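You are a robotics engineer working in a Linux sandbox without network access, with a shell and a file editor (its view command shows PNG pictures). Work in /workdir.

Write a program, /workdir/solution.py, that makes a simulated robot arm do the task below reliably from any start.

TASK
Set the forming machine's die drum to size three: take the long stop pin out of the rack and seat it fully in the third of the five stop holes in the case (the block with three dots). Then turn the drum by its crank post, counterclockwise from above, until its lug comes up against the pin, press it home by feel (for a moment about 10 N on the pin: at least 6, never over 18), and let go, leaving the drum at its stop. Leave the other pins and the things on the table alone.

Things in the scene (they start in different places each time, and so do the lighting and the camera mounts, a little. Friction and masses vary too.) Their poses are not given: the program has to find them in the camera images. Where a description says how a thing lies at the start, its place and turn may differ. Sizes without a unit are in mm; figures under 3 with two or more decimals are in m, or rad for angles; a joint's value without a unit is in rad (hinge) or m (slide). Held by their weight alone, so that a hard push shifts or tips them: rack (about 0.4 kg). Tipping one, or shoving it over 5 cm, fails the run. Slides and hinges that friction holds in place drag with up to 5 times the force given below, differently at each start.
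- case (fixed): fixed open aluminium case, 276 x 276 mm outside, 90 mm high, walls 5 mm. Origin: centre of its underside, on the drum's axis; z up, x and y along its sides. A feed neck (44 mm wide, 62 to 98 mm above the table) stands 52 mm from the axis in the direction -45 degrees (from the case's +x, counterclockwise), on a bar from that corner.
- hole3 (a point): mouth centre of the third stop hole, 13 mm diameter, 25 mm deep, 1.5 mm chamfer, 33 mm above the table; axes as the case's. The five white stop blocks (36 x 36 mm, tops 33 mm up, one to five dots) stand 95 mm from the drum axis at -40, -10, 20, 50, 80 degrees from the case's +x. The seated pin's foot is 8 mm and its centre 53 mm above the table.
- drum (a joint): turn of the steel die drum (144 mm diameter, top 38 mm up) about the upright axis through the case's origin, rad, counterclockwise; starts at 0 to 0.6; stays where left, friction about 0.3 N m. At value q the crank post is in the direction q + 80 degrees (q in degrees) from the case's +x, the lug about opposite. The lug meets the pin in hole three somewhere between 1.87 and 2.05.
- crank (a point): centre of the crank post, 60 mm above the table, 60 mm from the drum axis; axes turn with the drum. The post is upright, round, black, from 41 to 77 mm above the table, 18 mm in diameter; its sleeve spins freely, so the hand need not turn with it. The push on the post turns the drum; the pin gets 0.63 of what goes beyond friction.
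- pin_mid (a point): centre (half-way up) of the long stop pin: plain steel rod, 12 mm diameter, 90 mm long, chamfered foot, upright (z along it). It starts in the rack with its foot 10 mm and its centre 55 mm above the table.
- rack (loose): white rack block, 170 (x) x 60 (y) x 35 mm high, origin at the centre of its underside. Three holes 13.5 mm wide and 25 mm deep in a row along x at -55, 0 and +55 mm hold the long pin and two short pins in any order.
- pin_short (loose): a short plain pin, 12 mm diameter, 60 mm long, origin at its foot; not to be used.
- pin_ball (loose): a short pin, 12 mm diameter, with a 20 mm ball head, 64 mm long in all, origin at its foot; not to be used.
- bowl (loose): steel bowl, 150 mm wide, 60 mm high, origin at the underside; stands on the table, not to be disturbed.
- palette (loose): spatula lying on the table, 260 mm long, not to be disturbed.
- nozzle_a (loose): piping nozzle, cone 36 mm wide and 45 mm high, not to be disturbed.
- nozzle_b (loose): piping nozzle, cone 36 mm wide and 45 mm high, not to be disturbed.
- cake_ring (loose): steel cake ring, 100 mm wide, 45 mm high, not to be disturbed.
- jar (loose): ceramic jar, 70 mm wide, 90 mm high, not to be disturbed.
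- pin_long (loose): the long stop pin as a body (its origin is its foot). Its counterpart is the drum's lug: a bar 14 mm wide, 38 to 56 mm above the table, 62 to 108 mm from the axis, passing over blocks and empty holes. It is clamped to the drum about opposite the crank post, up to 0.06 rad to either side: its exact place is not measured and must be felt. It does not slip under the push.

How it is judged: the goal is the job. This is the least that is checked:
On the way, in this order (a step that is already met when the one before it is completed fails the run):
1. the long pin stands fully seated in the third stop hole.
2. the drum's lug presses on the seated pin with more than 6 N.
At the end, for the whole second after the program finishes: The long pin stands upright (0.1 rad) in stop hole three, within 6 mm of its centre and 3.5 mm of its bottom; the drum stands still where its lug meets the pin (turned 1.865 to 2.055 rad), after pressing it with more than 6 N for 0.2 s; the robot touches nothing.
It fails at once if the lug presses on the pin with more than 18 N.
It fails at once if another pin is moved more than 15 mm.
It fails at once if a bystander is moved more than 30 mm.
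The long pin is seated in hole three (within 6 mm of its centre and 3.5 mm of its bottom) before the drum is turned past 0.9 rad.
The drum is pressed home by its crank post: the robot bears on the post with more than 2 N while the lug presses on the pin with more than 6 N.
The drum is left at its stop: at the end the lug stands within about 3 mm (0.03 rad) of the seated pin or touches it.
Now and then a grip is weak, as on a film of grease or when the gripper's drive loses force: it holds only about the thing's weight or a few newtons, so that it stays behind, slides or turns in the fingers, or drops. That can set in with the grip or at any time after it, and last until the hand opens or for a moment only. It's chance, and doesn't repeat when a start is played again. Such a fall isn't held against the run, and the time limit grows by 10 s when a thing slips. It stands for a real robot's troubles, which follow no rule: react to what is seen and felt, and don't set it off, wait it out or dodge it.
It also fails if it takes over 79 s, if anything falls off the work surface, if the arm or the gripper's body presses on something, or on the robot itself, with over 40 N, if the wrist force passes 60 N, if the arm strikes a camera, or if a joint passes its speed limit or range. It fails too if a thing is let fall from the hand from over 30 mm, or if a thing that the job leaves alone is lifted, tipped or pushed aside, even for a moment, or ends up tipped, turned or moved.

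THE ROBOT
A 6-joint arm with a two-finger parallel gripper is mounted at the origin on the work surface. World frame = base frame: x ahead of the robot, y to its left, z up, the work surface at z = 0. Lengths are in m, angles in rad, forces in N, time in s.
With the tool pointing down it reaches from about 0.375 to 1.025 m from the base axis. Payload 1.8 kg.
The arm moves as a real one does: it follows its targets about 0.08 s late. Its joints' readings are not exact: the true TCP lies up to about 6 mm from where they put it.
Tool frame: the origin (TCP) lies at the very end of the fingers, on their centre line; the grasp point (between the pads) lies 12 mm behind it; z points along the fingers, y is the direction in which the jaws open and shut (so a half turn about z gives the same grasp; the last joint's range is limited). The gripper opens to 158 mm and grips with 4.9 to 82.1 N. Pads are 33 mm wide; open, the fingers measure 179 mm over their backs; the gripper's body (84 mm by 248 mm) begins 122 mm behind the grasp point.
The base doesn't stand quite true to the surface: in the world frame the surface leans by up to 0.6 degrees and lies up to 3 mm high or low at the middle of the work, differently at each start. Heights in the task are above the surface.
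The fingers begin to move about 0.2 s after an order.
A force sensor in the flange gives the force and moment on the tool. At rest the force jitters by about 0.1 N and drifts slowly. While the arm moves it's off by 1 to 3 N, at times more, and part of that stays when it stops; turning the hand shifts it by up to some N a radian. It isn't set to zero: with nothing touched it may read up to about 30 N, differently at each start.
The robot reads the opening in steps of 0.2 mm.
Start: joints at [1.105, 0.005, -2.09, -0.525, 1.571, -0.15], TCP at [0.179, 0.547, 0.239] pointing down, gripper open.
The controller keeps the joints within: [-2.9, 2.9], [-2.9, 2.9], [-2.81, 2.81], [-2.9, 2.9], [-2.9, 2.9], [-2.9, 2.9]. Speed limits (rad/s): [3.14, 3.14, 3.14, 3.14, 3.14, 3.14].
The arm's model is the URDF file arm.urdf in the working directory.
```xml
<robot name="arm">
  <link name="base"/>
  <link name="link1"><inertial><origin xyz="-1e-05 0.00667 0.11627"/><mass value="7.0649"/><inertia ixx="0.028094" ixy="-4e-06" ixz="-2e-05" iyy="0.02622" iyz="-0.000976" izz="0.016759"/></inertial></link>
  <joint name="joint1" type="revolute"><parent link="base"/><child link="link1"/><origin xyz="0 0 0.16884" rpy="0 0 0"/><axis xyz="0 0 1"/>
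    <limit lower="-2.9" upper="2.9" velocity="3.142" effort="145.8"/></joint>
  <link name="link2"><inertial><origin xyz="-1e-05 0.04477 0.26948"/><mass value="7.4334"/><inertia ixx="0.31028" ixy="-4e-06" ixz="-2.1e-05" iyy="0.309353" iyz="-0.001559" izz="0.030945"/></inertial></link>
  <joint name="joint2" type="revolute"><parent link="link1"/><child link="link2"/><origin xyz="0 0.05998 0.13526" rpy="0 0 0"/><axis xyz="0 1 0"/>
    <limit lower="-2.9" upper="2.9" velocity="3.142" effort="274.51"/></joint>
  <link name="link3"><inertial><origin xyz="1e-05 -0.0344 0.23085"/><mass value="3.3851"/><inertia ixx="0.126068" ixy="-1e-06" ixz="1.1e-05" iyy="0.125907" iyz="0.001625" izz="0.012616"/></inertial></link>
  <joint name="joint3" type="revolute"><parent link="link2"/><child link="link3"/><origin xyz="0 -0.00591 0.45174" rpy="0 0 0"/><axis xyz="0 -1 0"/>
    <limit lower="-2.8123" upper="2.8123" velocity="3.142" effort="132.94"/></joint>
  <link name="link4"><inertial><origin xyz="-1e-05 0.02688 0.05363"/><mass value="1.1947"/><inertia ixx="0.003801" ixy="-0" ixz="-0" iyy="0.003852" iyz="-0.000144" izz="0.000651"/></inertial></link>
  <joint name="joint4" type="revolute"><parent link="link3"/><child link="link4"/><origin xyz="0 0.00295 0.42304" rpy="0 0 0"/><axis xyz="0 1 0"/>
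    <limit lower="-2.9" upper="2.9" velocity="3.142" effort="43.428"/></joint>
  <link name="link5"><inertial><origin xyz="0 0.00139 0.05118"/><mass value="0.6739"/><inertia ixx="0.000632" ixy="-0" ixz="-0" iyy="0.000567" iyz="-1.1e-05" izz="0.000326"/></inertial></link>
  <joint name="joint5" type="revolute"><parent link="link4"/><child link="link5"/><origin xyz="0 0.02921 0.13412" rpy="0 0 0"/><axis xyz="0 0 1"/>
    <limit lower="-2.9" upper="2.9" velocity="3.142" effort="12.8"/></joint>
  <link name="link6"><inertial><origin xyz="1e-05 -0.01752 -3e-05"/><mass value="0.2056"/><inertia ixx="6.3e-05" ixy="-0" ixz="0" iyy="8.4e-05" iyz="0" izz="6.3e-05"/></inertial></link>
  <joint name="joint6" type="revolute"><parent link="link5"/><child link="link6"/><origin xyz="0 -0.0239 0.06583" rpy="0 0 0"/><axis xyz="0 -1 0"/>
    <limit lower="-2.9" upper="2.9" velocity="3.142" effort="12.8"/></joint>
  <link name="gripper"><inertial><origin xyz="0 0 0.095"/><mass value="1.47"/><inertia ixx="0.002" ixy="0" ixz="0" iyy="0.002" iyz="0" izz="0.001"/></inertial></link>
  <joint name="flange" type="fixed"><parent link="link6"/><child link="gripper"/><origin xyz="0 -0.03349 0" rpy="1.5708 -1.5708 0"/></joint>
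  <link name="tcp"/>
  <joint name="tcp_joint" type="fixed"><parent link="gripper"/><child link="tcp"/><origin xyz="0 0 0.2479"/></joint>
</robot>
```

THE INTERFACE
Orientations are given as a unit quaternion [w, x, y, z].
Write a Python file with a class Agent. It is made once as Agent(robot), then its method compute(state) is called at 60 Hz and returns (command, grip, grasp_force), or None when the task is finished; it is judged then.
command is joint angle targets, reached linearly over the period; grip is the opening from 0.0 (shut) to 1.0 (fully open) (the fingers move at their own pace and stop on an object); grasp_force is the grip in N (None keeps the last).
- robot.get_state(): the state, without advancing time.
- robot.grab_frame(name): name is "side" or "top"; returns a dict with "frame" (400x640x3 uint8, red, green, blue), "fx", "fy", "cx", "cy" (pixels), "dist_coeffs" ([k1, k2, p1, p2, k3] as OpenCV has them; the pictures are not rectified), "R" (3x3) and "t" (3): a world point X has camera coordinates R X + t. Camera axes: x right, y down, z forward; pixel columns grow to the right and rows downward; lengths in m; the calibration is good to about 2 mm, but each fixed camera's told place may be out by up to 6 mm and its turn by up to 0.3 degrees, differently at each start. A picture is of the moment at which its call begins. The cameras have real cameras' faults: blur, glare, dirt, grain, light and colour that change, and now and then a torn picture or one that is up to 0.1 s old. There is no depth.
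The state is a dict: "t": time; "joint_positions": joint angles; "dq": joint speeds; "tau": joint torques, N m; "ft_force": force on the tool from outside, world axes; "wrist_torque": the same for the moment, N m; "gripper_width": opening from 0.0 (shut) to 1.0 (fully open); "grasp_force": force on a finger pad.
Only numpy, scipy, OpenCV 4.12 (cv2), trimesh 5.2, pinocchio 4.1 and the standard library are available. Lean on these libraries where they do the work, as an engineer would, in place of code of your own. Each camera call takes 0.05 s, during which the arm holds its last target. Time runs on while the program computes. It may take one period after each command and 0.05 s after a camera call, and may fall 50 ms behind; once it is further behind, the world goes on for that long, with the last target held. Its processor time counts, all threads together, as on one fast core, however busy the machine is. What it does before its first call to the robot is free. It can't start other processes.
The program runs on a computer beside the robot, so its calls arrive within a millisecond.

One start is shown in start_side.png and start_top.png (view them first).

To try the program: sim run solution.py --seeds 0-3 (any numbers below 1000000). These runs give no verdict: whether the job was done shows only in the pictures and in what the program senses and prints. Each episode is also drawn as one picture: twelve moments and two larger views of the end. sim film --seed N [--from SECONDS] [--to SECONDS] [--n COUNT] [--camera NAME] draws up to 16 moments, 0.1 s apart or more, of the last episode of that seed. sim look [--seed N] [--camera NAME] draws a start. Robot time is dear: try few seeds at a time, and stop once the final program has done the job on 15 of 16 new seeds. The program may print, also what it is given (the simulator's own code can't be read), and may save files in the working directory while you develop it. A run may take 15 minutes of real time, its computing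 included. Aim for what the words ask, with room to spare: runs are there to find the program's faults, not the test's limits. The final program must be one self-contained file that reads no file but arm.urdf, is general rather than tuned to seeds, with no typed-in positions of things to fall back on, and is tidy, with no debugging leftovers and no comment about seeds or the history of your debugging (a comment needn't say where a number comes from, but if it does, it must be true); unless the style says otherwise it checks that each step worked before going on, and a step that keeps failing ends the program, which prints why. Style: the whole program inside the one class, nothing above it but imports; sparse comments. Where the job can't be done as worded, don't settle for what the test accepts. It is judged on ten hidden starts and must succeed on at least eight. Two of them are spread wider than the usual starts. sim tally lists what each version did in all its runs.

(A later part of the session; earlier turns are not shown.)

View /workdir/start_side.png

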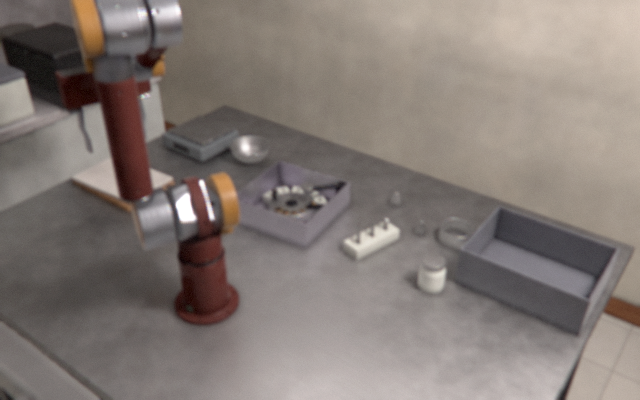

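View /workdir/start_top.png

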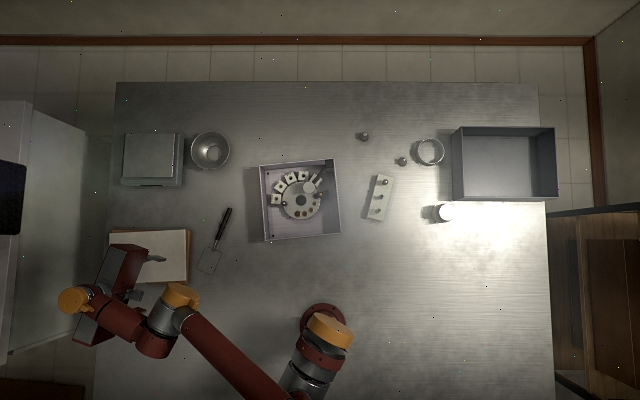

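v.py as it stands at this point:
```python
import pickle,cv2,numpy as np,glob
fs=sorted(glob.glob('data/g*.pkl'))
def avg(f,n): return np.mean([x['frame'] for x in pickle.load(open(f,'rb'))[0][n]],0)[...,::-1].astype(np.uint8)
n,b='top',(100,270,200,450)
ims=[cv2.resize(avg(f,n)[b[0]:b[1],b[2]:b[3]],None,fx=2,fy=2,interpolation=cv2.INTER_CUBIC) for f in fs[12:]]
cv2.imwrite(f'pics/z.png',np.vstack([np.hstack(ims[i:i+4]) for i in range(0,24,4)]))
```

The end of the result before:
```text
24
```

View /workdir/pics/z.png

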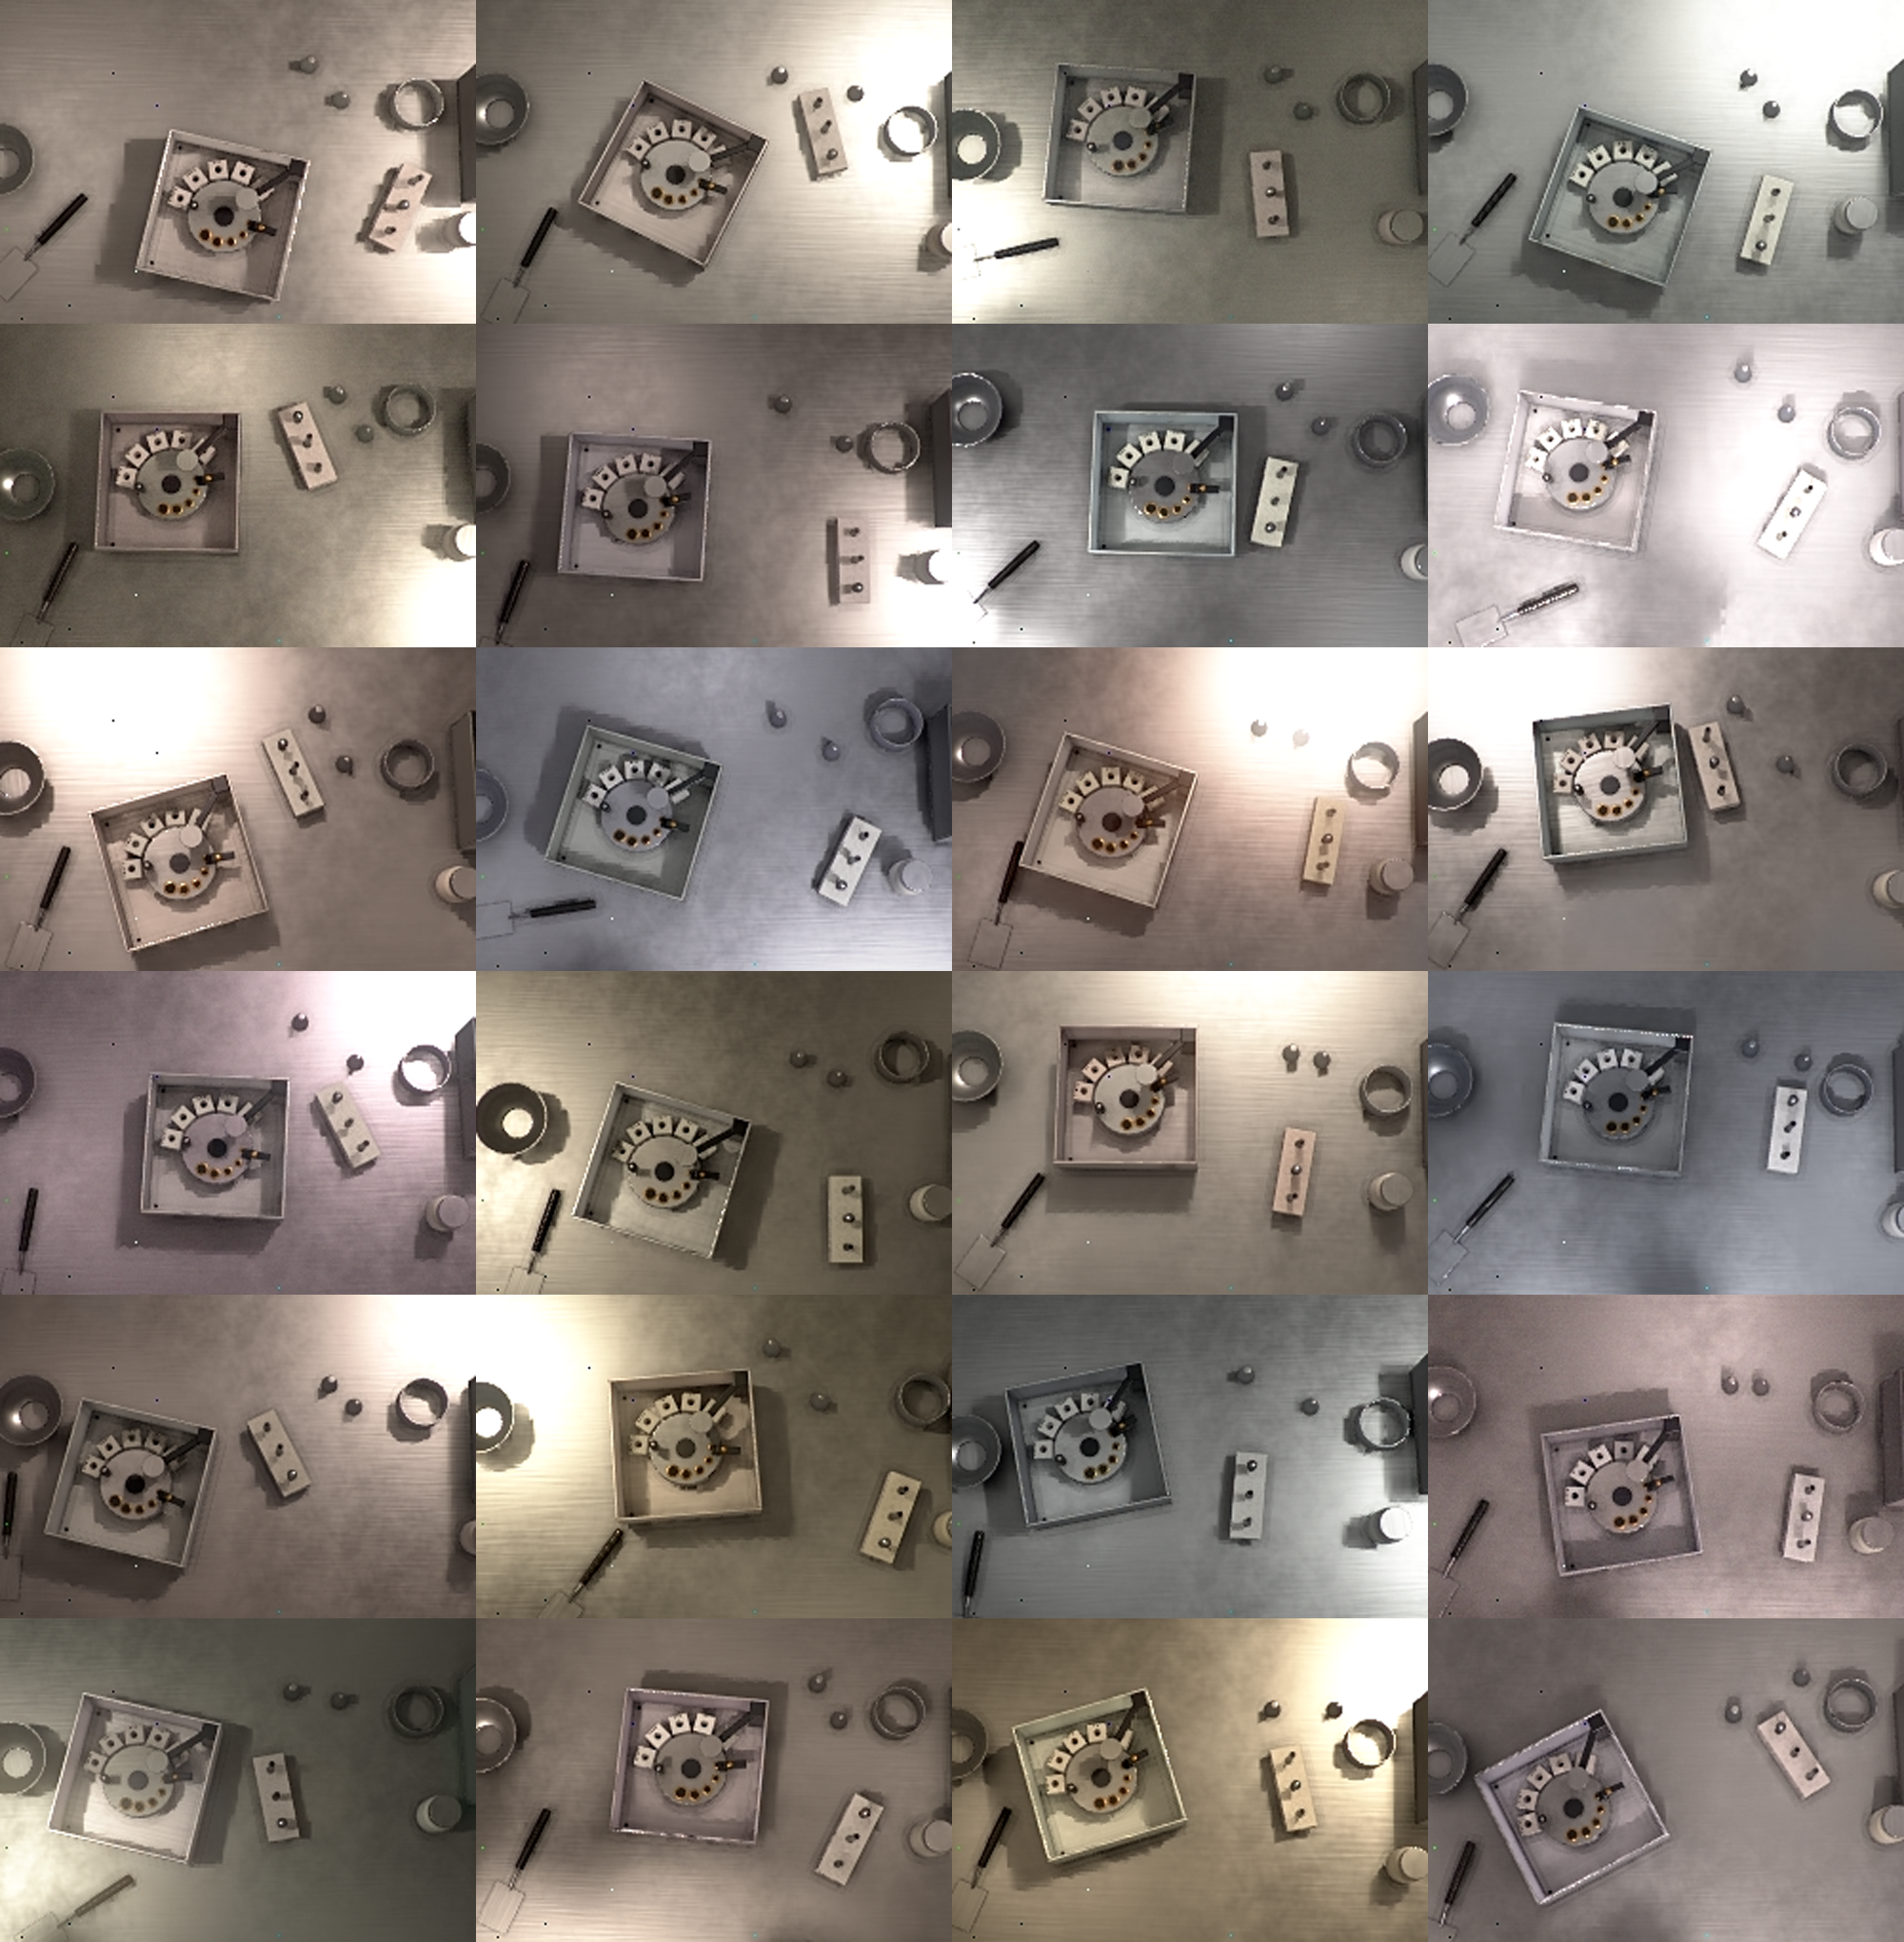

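```bash
cd /workdir; cat > vis.py <<'E'
import itertools
import cv2
import numpy as np
from scipy.ndimage import map_coordinates
from scipy.optimize import minimize


class Agent:
    CELL = 0.003
    CORNER = np.array([0.2, -0.6])
    GRID = (260, 400)
    BLOCKS = np.radians([-40, -10, 20, 50, 80])
    SLOTS = (-0.055, 0.0, 0.055)

    # ---- geometry

    @staticmethod
    def unit(angle):
        return np.stack([np.cos(angle), np.sin(angle), 0 * angle], -1)

    @staticmethod
    def yawed(angle):
        c, s = np.cos(angle), np.sin(angle)
        return np.array([[c, -s, 0], [s, c, 0], [0, 0, 1]])

    def place(self, pose, points):
        """Points of a body at pose (x, y, z, yaw), in the world."""
        return np.asarray(points) @ self.yawed(pose[3]).T + pose[:3]

    def outline(self, half_x, half_y, z, step, inset=0.0):
        """Points along a level rectangle, and their outward normals."""
        points, normals = [], []
        for k, (out, along) in enumerate([(half_x, half_y), (half_y, half_x)] * 2):
            n, t = self.unit(k * np.pi / 2), self.unit((k + 1) * np.pi / 2)
            s = np.linspace(inset - along, along - inset, round(2 * along / step))
            points.append(out * n + s[:, None] * t + [0, 0, z])
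            normals.append(np.tile(n, (len(s), 1)))
        return np.vstack(points), np.vstack(normals)

    # ---- vision

    def view(self, name, count=5):
        shots = [self.robot.grab_frame(name) for _ in range(count)]
        cam = dict(shots[-1])
        stack = np.sort([s["frame"] for s in shots], axis=0)
        cam["rgb"] = np.log(stack[1:-1].mean(axis=0, dtype=np.float32) + 12)
        cam["gray"] = cam["rgb"].mean(axis=2)
        cam["soft"] = cv2.GaussianBlur(cam["gray"], (0, 0), 0.6)
        cam["eye"] = -cam["R"].T @ cam["t"]
        return cam

    @staticmethod
    def project(cam, points):
        p = points @ cam["R"].T + cam["t"]
        x, y = p[..., 0] / p[..., 2], p[..., 1] / p[..., 2]
        k1, k2, p1, p2, k3 = cam["dist_coeffs"]
        r2 = x * x + y * y
        radial = 1 + r2 * (k1 + r2 * (k2 + r2 * k3))
        u = x * radial + 2 * p1 * x * y + p2 * (r2 + 2 * x * x)
        v = y * radial + 2 * p2 * x * y + p1 * (r2 + 2 * y * y)
        return cam["fx"] * u + cam["cx"], cam["fy"] * v + cam["cy"]

    def sample(self, cam, points, layer="soft"):
        u, v = self.project(cam, points)
        return map_coordinates(cam[layer], [v, u], order=1, mode="nearest")

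    def plan_view(self, cam, z):
        """The picture resampled on a level grid: rows along x, columns along y."""
        xy = np.moveaxis(np.indices(self.GRID), 0, -1) * self.CELL + self.CORNER
        u, v = self.project(cam, np.dstack([xy, np.full(self.GRID, z)]))
        return cv2.remap(cam["gray"], u.astype("f"), v.astype("f"), cv2.INTER_LINEAR, borderMode=cv2.BORDER_REPLICATE)

    def stamp(self, points, weights, yaw):
        """Correlation kernel of weighted model points turned by yaw."""
        half = int(np.linalg.norm(points[:, :2], axis=1).max() / self.CELL) + 2
        cells = np.rint((points @ self.yawed(yaw).T)[:, :2] / self.CELL).astype(int) + half
        kernel = np.zeros((2 * half + 1,) * 2, "f")
        np.add.at(kernel, tuple(cells.T), weights / len(points))
        return kernel

    @staticmethod
    def band(image, fine, coarse):
        return cv2.GaussianBlur(image, (0, 0), fine) - cv2.GaussianBlur(image, (0, 0), coarse)

    def peak(self, maps, yaws):
        k, i, j = np.unravel_index(np.argmax(maps), np.shape(maps))
        return np.array([*(self.CORNER + np.array([i, j]) * self.CELL), 0, yaws[k]])

    @staticmethod
    def climb(score, start, steps):
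        steps = np.array(steps)
        fit = minimize(lambda d: -score(start + d @ steps), np.zeros(len(steps)), method="Nelder-Mead",
                       options={"initial_simplex": np.eye(len(steps) + 1, len(steps), -1), "xatol": 0.03, "fatol": 1e-3})
        return start + fit.x @ steps, -fit.fun

    def block_pairs(self):
        """Pairs of points (light, dark) across the edges of the stop blocks, their holes and the hub."""
        ring = self.unit(np.arange(12) * np.pi / 6)
        edge, normal = self.outline(0.018, 0.018, 0, 0.006, 0.003)
        light, dark = [0.021 * ring + [0, 0, 0.039]], [0.014 * ring + [0, 0, 0.039]]
        for angle in self.BLOCKS[1:]:
            pose = np.array([*(0.095 * self.unit(angle))[:2], 0.033, angle])
            light += [self.place(pose, edge - 0.002 * normal), self.place(pose, 0.0095 * ring)]
            dark += [self.place(pose, edge + 0.002 * normal), self.place(pose, 0.0035 * ring)]
        return np.array([np.vstack(light), np.vstack(dark)])

    def find_case(self, cam):
        pairs = self.block_pairs()
        rim, normal = self.outline(0.1355, 0.1355, 0.09, 0.003)
        across = np.array([rim, rim + 0.005 * normal, rim - 0.005 * normal])
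        low = np.tanh(self.band(self.plan_view(cam, 0.033), 0.7, 3) / 0.1)
        high = np.tanh(self.band(self.plan_view(cam, 0.09), 0.7, 2) / 0.06)
        yaws = np.radians(np.arange(-180, 180, 3))
        rims = [cv2.filter2D(high, -1, self.stamp(rim, 0.5, a)) for a in yaws[:30]]
        signs = np.repeat([1.0, -1.0], pairs.shape[1])
        maps = [cv2.filter2D(low, -1, self.stamp(np.vstack(pairs), signs, a)) + rims[k % 30] for k, a in enumerate(yaws)]

        def blocks(pose):
            light, dark = self.sample(cam, self.place(pose, pairs))
            return np.tanh((light - dark) / 0.3).mean()

        def walls(pose):
            top, outer, inner = self.sample(cam, self.place(pose, across))
            return (np.tanh((top - outer) / 0.2) + np.tanh((top - inner) / 0.2)).mean() / 2

        pose, score = self.climb(lambda p: blocks(p) + walls(p), self.peak(maps, yaws), np.diag([0.002, 0.002, 0.004, 0.015]))
        self.dbg = (blocks(pose), walls(pose), self.climb(blocks, pose, np.diag([0.001, 0.001, 0.002, 0.01])[[0,1,3]])[0]-pose, self.climb(walls, pose, np.diag([0.001, 0.001, 0.002, 0.01]))[0]-pose)
        return pose, score

    def find_drum(self, cam, case):
        """Drum angle from the dark post and the brass die rings."""
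        ring = self.unit(np.arange(16) * np.pi / 8)
        cam["warm"] = cv2.GaussianBlur(cam["rgb"][..., 0] - cam["rgb"][..., 2], (0, 0), 0.6)
        angles = np.arange(-0.15, 0.8, 0.01)
        scores = []
        for q in angles:
            post = 0.06 * self.unit(q + np.radians(80)) + [0, 0, 0.07]
            inner, outer = self.sample(cam, self.place(case, post + np.array([0.0065 * ring, 0.013 * ring])))
            scores.append(np.tanh((outer - inner) / 0.4).mean())
        return angles[np.argmax(scores)], max(scores)

    def find_rack(self, cam, case):
        plan = self.plan_view(cam, 0.035 + case[2])
        soft = cv2.GaussianBlur(plan, (0, 0), 0.9)
        slope = np.gradient(soft, axis=0) + 1j * np.gradient(soft, axis=1)
        lines = slope ** 2 / (abs(slope) ** 2 + 0.02 ** 2)
        spots = np.tanh(-self.band(self.plan_view(cam, 0.055 + case[2]), 1.8, 4) / 0.06)
        edge, normal = self.outline(0.085, 0.03, 0.035, 0.003, 0.004)
        signs = np.where(abs(normal[:, 0]) > 0.5, 1.0, -1.0)
        yaws = np.radians(np.arange(-90, 90, 4))
        maps = []
        for a in yaws:
            along = cv2.filter2D((lines * np.exp(-2j * a)).real.astype("f"), -1, self.stamp(edge, signs, a))
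            shifts = [np.rint(-s * self.unit(a)[:2] / self.CELL).astype(int) for s in self.SLOTS]
            maps.append(along + 0.5 * np.min([np.roll(spots, s, (0, 1)) for s in shifts], axis=0))
        xy = np.moveaxis(np.indices(self.GRID), 0, -1) * self.CELL + self.CORNER
        maps = np.array(maps) * (np.linalg.norm(xy - case[:2], axis=2) > 0.16)
        pose = self.peak(maps, yaws) + [0, 0, case[2], 0]

        facing = np.sum((normal @ self.yawed(pose[3]).T) * (cam["eye"] - self.place(pose, edge)), axis=1) > 0
        points = np.vstack([edge, edge[facing] * [1, 1, 0]])
        normals = np.vstack([normal, normal[facing]])
        weights = np.concatenate([np.where(facing, 0.6, 1.0), np.full(facing.sum(), 0.4)])
        pairs = np.array([points - 0.0015 * normals, points + 0.0015 * normals])

        def fit(p):
            inner, outer = self.sample(cam, self.place(p, pairs))
            return np.average(np.sqrt(abs(inner - outer) + 0.02), weights=weights)

        steps = np.diag([0.0015, 0.0015, 0, 0.02])[[0, 1, 3]]
        side = np.append(0.003 * self.unit(pose[3] + np.pi / 2), 0)
        pose, _ = max((self.climb(fit, pose + k * side, steps) for k in (-1, 0, 1)), key=lambda r: r[1])
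        return pose, maps.max()
E
cat > tv.py <<'E'
import pickle,cv2,numpy as np,glob,time,sys
cv2.setNumThreads(1)
from vis import Agent
np.set_printoptions(precision=1,suppress=True,linewidth=200)
class R:
    def __init__(s,f): s.d=pickle.load(open(f,'rb'))[0]; s.i=0
    def grab_frame(s,n): s.i+=1; return s.d[n][s.i%len(s.d[n])]
def rect(a,cam,pose,z,h,res):
    g=np.mgrid[h[0]:-h[0]:-res,h[1]:-h[1]:-res]
    P=a.place(pose,np.dstack([g[0],g[1],0*g[0]+z]))
    u,v=a.project(cam,P)
    im=cv2.remap(np.exp(cam['rgb'])-12,u.astype('f'),v.astype('f'),cv2.INTER_CUBIC)[...,::-1]
    im=(im-im.min())/(im.max()-im.min())*255
    return im.astype(np.uint8).copy(), lambda x,y:(int(round((h[1]-y)/res)),int(round((h[0]-x)/res)))
C=[];K=[];res=[]
for i,f in enumerate(sorted(glob.glob('data/g*.pkl'))):
    a=Agent.__new__(Agent); a.robot=R(f); t=time.time()
    cam=a.view('top'); case,sc=a.find_case(cam); q,sq=a.find_drum(cam,case); rack,sr=a.find_rack(cam,case)
    print(i,'%.2fs'%(time.time()-t),case*[1e3,1e3,1e3,57.3],'%.2f %.2f'%a.dbg[:2],a.dbg[2]*[1e3,1e3,1e3,57.3],a.dbg[3]*[1e3,1e3,1e3,57.3],'q %.2f %.2f'%(q,sq),rack*[1e3,1e3,1e3,57.3],'%.2f'%sr)
    res.append((case,q,rack))
    im,px=rect(a,cam,case,.036,(.15,.15),.001)
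    for b in a.BLOCKS: cv2.circle(im,px(*(.095*a.unit(b))[:2]),1,(0,0,255),-1)
    cv2.circle(im,px(*(.06*a.unit(q+1.396))[:2]),9,(0,255,0),1); cv2.circle(im,px(0,0),1,(0,0,255),-1)
    C.append(im[:300,:300])
    im,px=rect(a,cam,rack,.035,(.11,.055),.0005)
    for x in (-.085,.085):
        for y in (-.03,.03): cv2.drawMarker(im,px(x,y),(0,0,255),0,16)
    for s in a.SLOTS: cv2.circle(im,px(s,0),13,(0,255,0),1)
    K.append(im)
pickle.dump(res,open('res.pkl','wb'))
cv2.imwrite('pics/c.png',np.vstack([np.hstack(C[i:i+6]) for i in range(0,36,6)]))
cv2.imwrite('pics/k.png',np.vstack([np.hstack(K[i:i+9]) for i in range(0,36,9)]))
E
python tv.py
```

View /workdir/pics/c.png

View /workdir/pics/k.png

```text
0 1.01s [577.1 183.2  -1.4 -25.5] 0.76 0.59 [1.5 0.5 0.  0. ] [-0.2 -0.1 -1.  -0. ] q 0.47 0.52 [604.8 -98.2  -1.4  -8. ] 1.43
1 0.99s [489.9 216.1  -5.   10.7] 0.85 0.56 [ 0.2  1.1  0.  -0.2] [ 0.3 -0.2 -1.7  0. ] q 0.15 0.70 [ 590.  -189.4   -5.     3.4] 1.44
2 1.02s [601.9  26.2   0.8  14.4] 0.83 0.52 [ 0.1 -1.1  0.   0.2] [-0.   0.5  0.5  0.1] q 0.08 0.59 [ 474.  -267.9    0.8  -31.1] 1.47
3 1.04s [466.6  21.1  -9.1   2.4] 0.88 0.66 [ 0.2 -0.2  0.   0.1] [ 0.   0.  -0.3  0. ] q 0.02 0.57 [ 400.3 -289.2   -9.1   23.3] 1.44
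4 1.07s [471.5 127.4 -13.7  11.9] 0.75 0.48 [ 0.4  1.2  0.  -0.2] [ 0.1 -0.2 -3.   0.1] q 0.19 0.75 [ 468.3 -204.3  -13.7   15.2] 1.45
5 1.04s [499.   87.6   7.  -23.3] 0.92 0.54 [-0.4 -0.5  0.   0.1] [ 0.   0.1  0.3 -0. ] q 0.02 0.89 [ 506.2 -324.8    7.   -30.6] 1.47
6 1.05s [509.9 167.1   1.2 -13.3] 0.84 0.44 [-0.1  1.3  0.  -0.4] [ 0.  -0.4 -0.8 -0.1] q 0.55 0.89 [ 494.3 -366.5    1.2  -14.8] 1.45
7 1.05s [536.5 220.5  -1.6   7. ] 0.76 0.61 [-0.2 -0.4  0.   0.3] [ 0.1  0.  -0.  -0. ] q 0.20 0.75 [ 570.5 -187.9   -1.6    0.3] 1.45
8 1.01s [612.   70.7  -4.9   9.3] 0.79 0.66 [-0.   1.2  0.  -0.2] [ 0.3 -0.2 -1.3 -0. ] q 0.48 0.85 [ 483.  -248.2   -4.9    0.8] 1.45
9 1.02s [515.4  20.8  -5.4   0.5] 0.86 0.52 [-0.1 -0.5  0.   0.1] [0.  0.1 0.  0. ] q 0.34 0.60 [ 487.4 -304.5   -5.4   12.8] 1.36
10 1.01s [485.9 116.2  -4.9 -23. ] 0.71 0.42 [ 0.3  0.3  0.  -0.1] [-0.1  0.  -1.3  0. ] q 0.58 0.52 [ 551.1 -200.1   -4.9   39.6] 1.10
11 1.02s [607.3  67.4  -5.2 -24. ] 0.86 0.67 [ 0.   0.2  0.  -0.1] [ 0.1 -0.  -0.3  0. ] q 0.29 0.72 [ 419.4 -273.    -5.2   17.2] 1.44
12 1.05s [434.7  -1.8 -10.3 -12.5] 0.90 0.54 [0.7 0.2 0.  0.4] [-0.  -0.2 -0.9 -0.1] q 0.10 0.81 [ 458.1 -355.   -10.3  -26.7] 1.12
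13 1.02s [506.3  69.6  -4.1 -25.6] 0.84 0.54 [-1.1  0.6  0.  -0.1] [ 0.4 -0.3  0.7 -0.1] q 0.36 0.85 [ 601.4 -226.4   -4.1   13.6] 1.38
14 0.99s [591.9 117.5   3.8  -5.2] 0.84 0.49 [ 0.2 -0.4  0.   0.2] [ 0.2  0.1 -0.7 -0. ] q 0.56 0.77 [ 483.1 -175.4    3.8    4.2] 1.41
15 0.98s [450.2  54.9   0.9 -17.6] 0.87 0.53 [-0.9 -0.3  0.   0.3] [ 0.2 -0.   0.7 -0. ] q 0.60 0.77 [ 413.  -231.     0.9  -16. ] 1.39
16 1.02s [559.1 116.8  -3.   -2. ] 0.88 0.57 [-0.4 -0.1  0.   0.2] [ 0.2 -0.   0.  -0.1] q 0.37 0.73 [ 635.1 -159.5   -3.    20. ] 1.43
17 1.00s [511.7 117.4  -3.3  -3.3] 0.84 0.61 [-0.1  1.2  0.  -0. ] [ 0.2 -0.3 -0.2 -0.1] q 0.49 0.72 [ 408.9 -310.2   -3.3    0.5] 1.19
18 1.03s [527.6  49.2  -5.8  -0.5] 0.91 0.77 [ 0.5 -0.4  0.   0.3] [-0.  -0.  -0.3  0. ] q 0.11 0.51 [ 501.4 -169.5   -5.8  -11.4] 1.45
19 1.02s [542.3 166.    5.2  -7.8] 0.70 0.40 [0.8 0.  0.  0.4] [-0.1 -0.1 -1.1 -0. ] q 0.56 0.77 [ 470.9 -261.     5.2  -30.1] 1.33
20 1.03s [456.   79.1   7.4  15.4] 0.72 0.51 [-1.9 -0.8  0.   0. ] [ 0.7  0.2  1.7 -0.1] q 0.04 0.70 [ 633.9 -147.9    7.4   21.9] 1.40
21 1.01s [517.5 109.5   1.4 -16.2] 0.89 0.64 [ 0.2  0.2  0.  -0. ] [-0.  -0.  -0.3  0. ] q 0.23 0.77 [ 428.7 -318.2    1.4  -26.8] 1.46
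22 0.99s [500.7 131.8  -5.9 -16.3] 0.83 0.63 [-0.3 -0.1  0.   0.3] [ 0.2 -0.1 -0.1 -0.1] q 0.40 0.82 [ 471.7 -298.8   -5.9  -10.3] 1.27
23 0.94s [590.1  96.7   2.6   6. ] 0.74 0.45 [-1.3 -0.8  0.  -0.2] [-0.1  0.4  3.7  0.2] q 0.29 0.85 [ 628.2 -109.4    2.6   13.9] 1.43
24 0.98s [492.9  13.5  -8.3  -4. ] 0.86 0.57 [-1.1 -0.   0.   0.3] [ 0.6 -0.1 -0.  -0.1] q 0.08 0.76 [ 535.7 -252.    -8.3   24.8] 1.10
25 0.95s [460.6 100.   -0.1 -15.4] 0.82 0.51 [ 0.2 -1.4  0.   0.6] [ 0.   0.1  0.7 -0. ] q 0.37 0.92 [ 377.5 -261.    -0.1    1.3] 1.44
26 0.94s [590.6 109.   10.2   1.1] 0.80 0.46 [-1.   0.3  0.  -0.3] [ 0.4 -0.1 -0.  -0.2] q 0.73 0.75 [ 451.7 -223.3   10.2   -8.9] 1.44
27 0.94s [590.5  81.9  -9.5  -4.4] 0.86 0.57 [ 1.  -0.3  0.   0.3] [-0.2 -0.  -0.6  0.1] q 0.45 0.81 [ 544.7 -261.6   -9.5   -7. ] 1.46
28 0.95s [498.  199.6   2.5 -12.5] 0.83 0.59 [-0.3  1.2  0.  -0.2] [ 0.2 -0.2 -0.7 -0.1] q 0.04 0.87 [565.9 -86.2   2.5  26.8] 1.42
29 0.92s [562.5  49.8  -4.    3.3] 0.83 0.59 [-0.1 -1.4  0.   0.6] [0.  0.3 1.  0. ] q 0.10 0.88 [ 418.5 -353.4   -4.   -22.4] 1.46
30 0.92s [575.8 167.3  -7.6  10.1] 0.86 0.59 [-0.1 -0.3  0.   0.5] [ 0.2 -0.   0.2 -0. ] q 0.48 0.79 [ 472.6 -144.4   -7.6   -6.5] 1.44
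31 0.91s [480.   47.6   2.9   9.9] 0.87 0.60 [1.9 0.3 0.  0.8] [ 0.  -0.3 -2.   0. ] q 0.38 0.81 [ 447.1 -316.3    2.9   -8.8] 1.45
32 0.91s [527.3 176.9   1.4 -14.9] 0.68 0.65 [ 0.4 -0.1  0.  -0. ] [-0.1  0.  -0.1  0.1] q 0.41 0.54 [489.1 -95.3   1.4   9.3] 1.45
33 0.91s [542.5  33.2  -3.8  -4.2] 0.91 0.71 [ 0.4 -0.   0.   0.1] [ 0.  -0.  -0.5  0. ] q 0.33 0.83 [ 411.1 -281.1   -3.8  -26.5] 1.46
34 0.89s [548.3 149.1 -10.3  18.4] 0.87 0.69 [0.2 0.  0.  0.5] [ 0.2  0.  -0.4 -0.1] q 0.32 0.81 [ 537.9 -239.7  -10.3   12.5] 1.23
35 0.92s [494.3 160.5   2.5  27.5] 0.82 0.54 [ 0.2  0.8  0.  -0. ] [ 1.1 -0.1 -8.4 -0.1] q 0.07 0.82 [ 598.7 -274.5    2.5   31.4] 1.42
```

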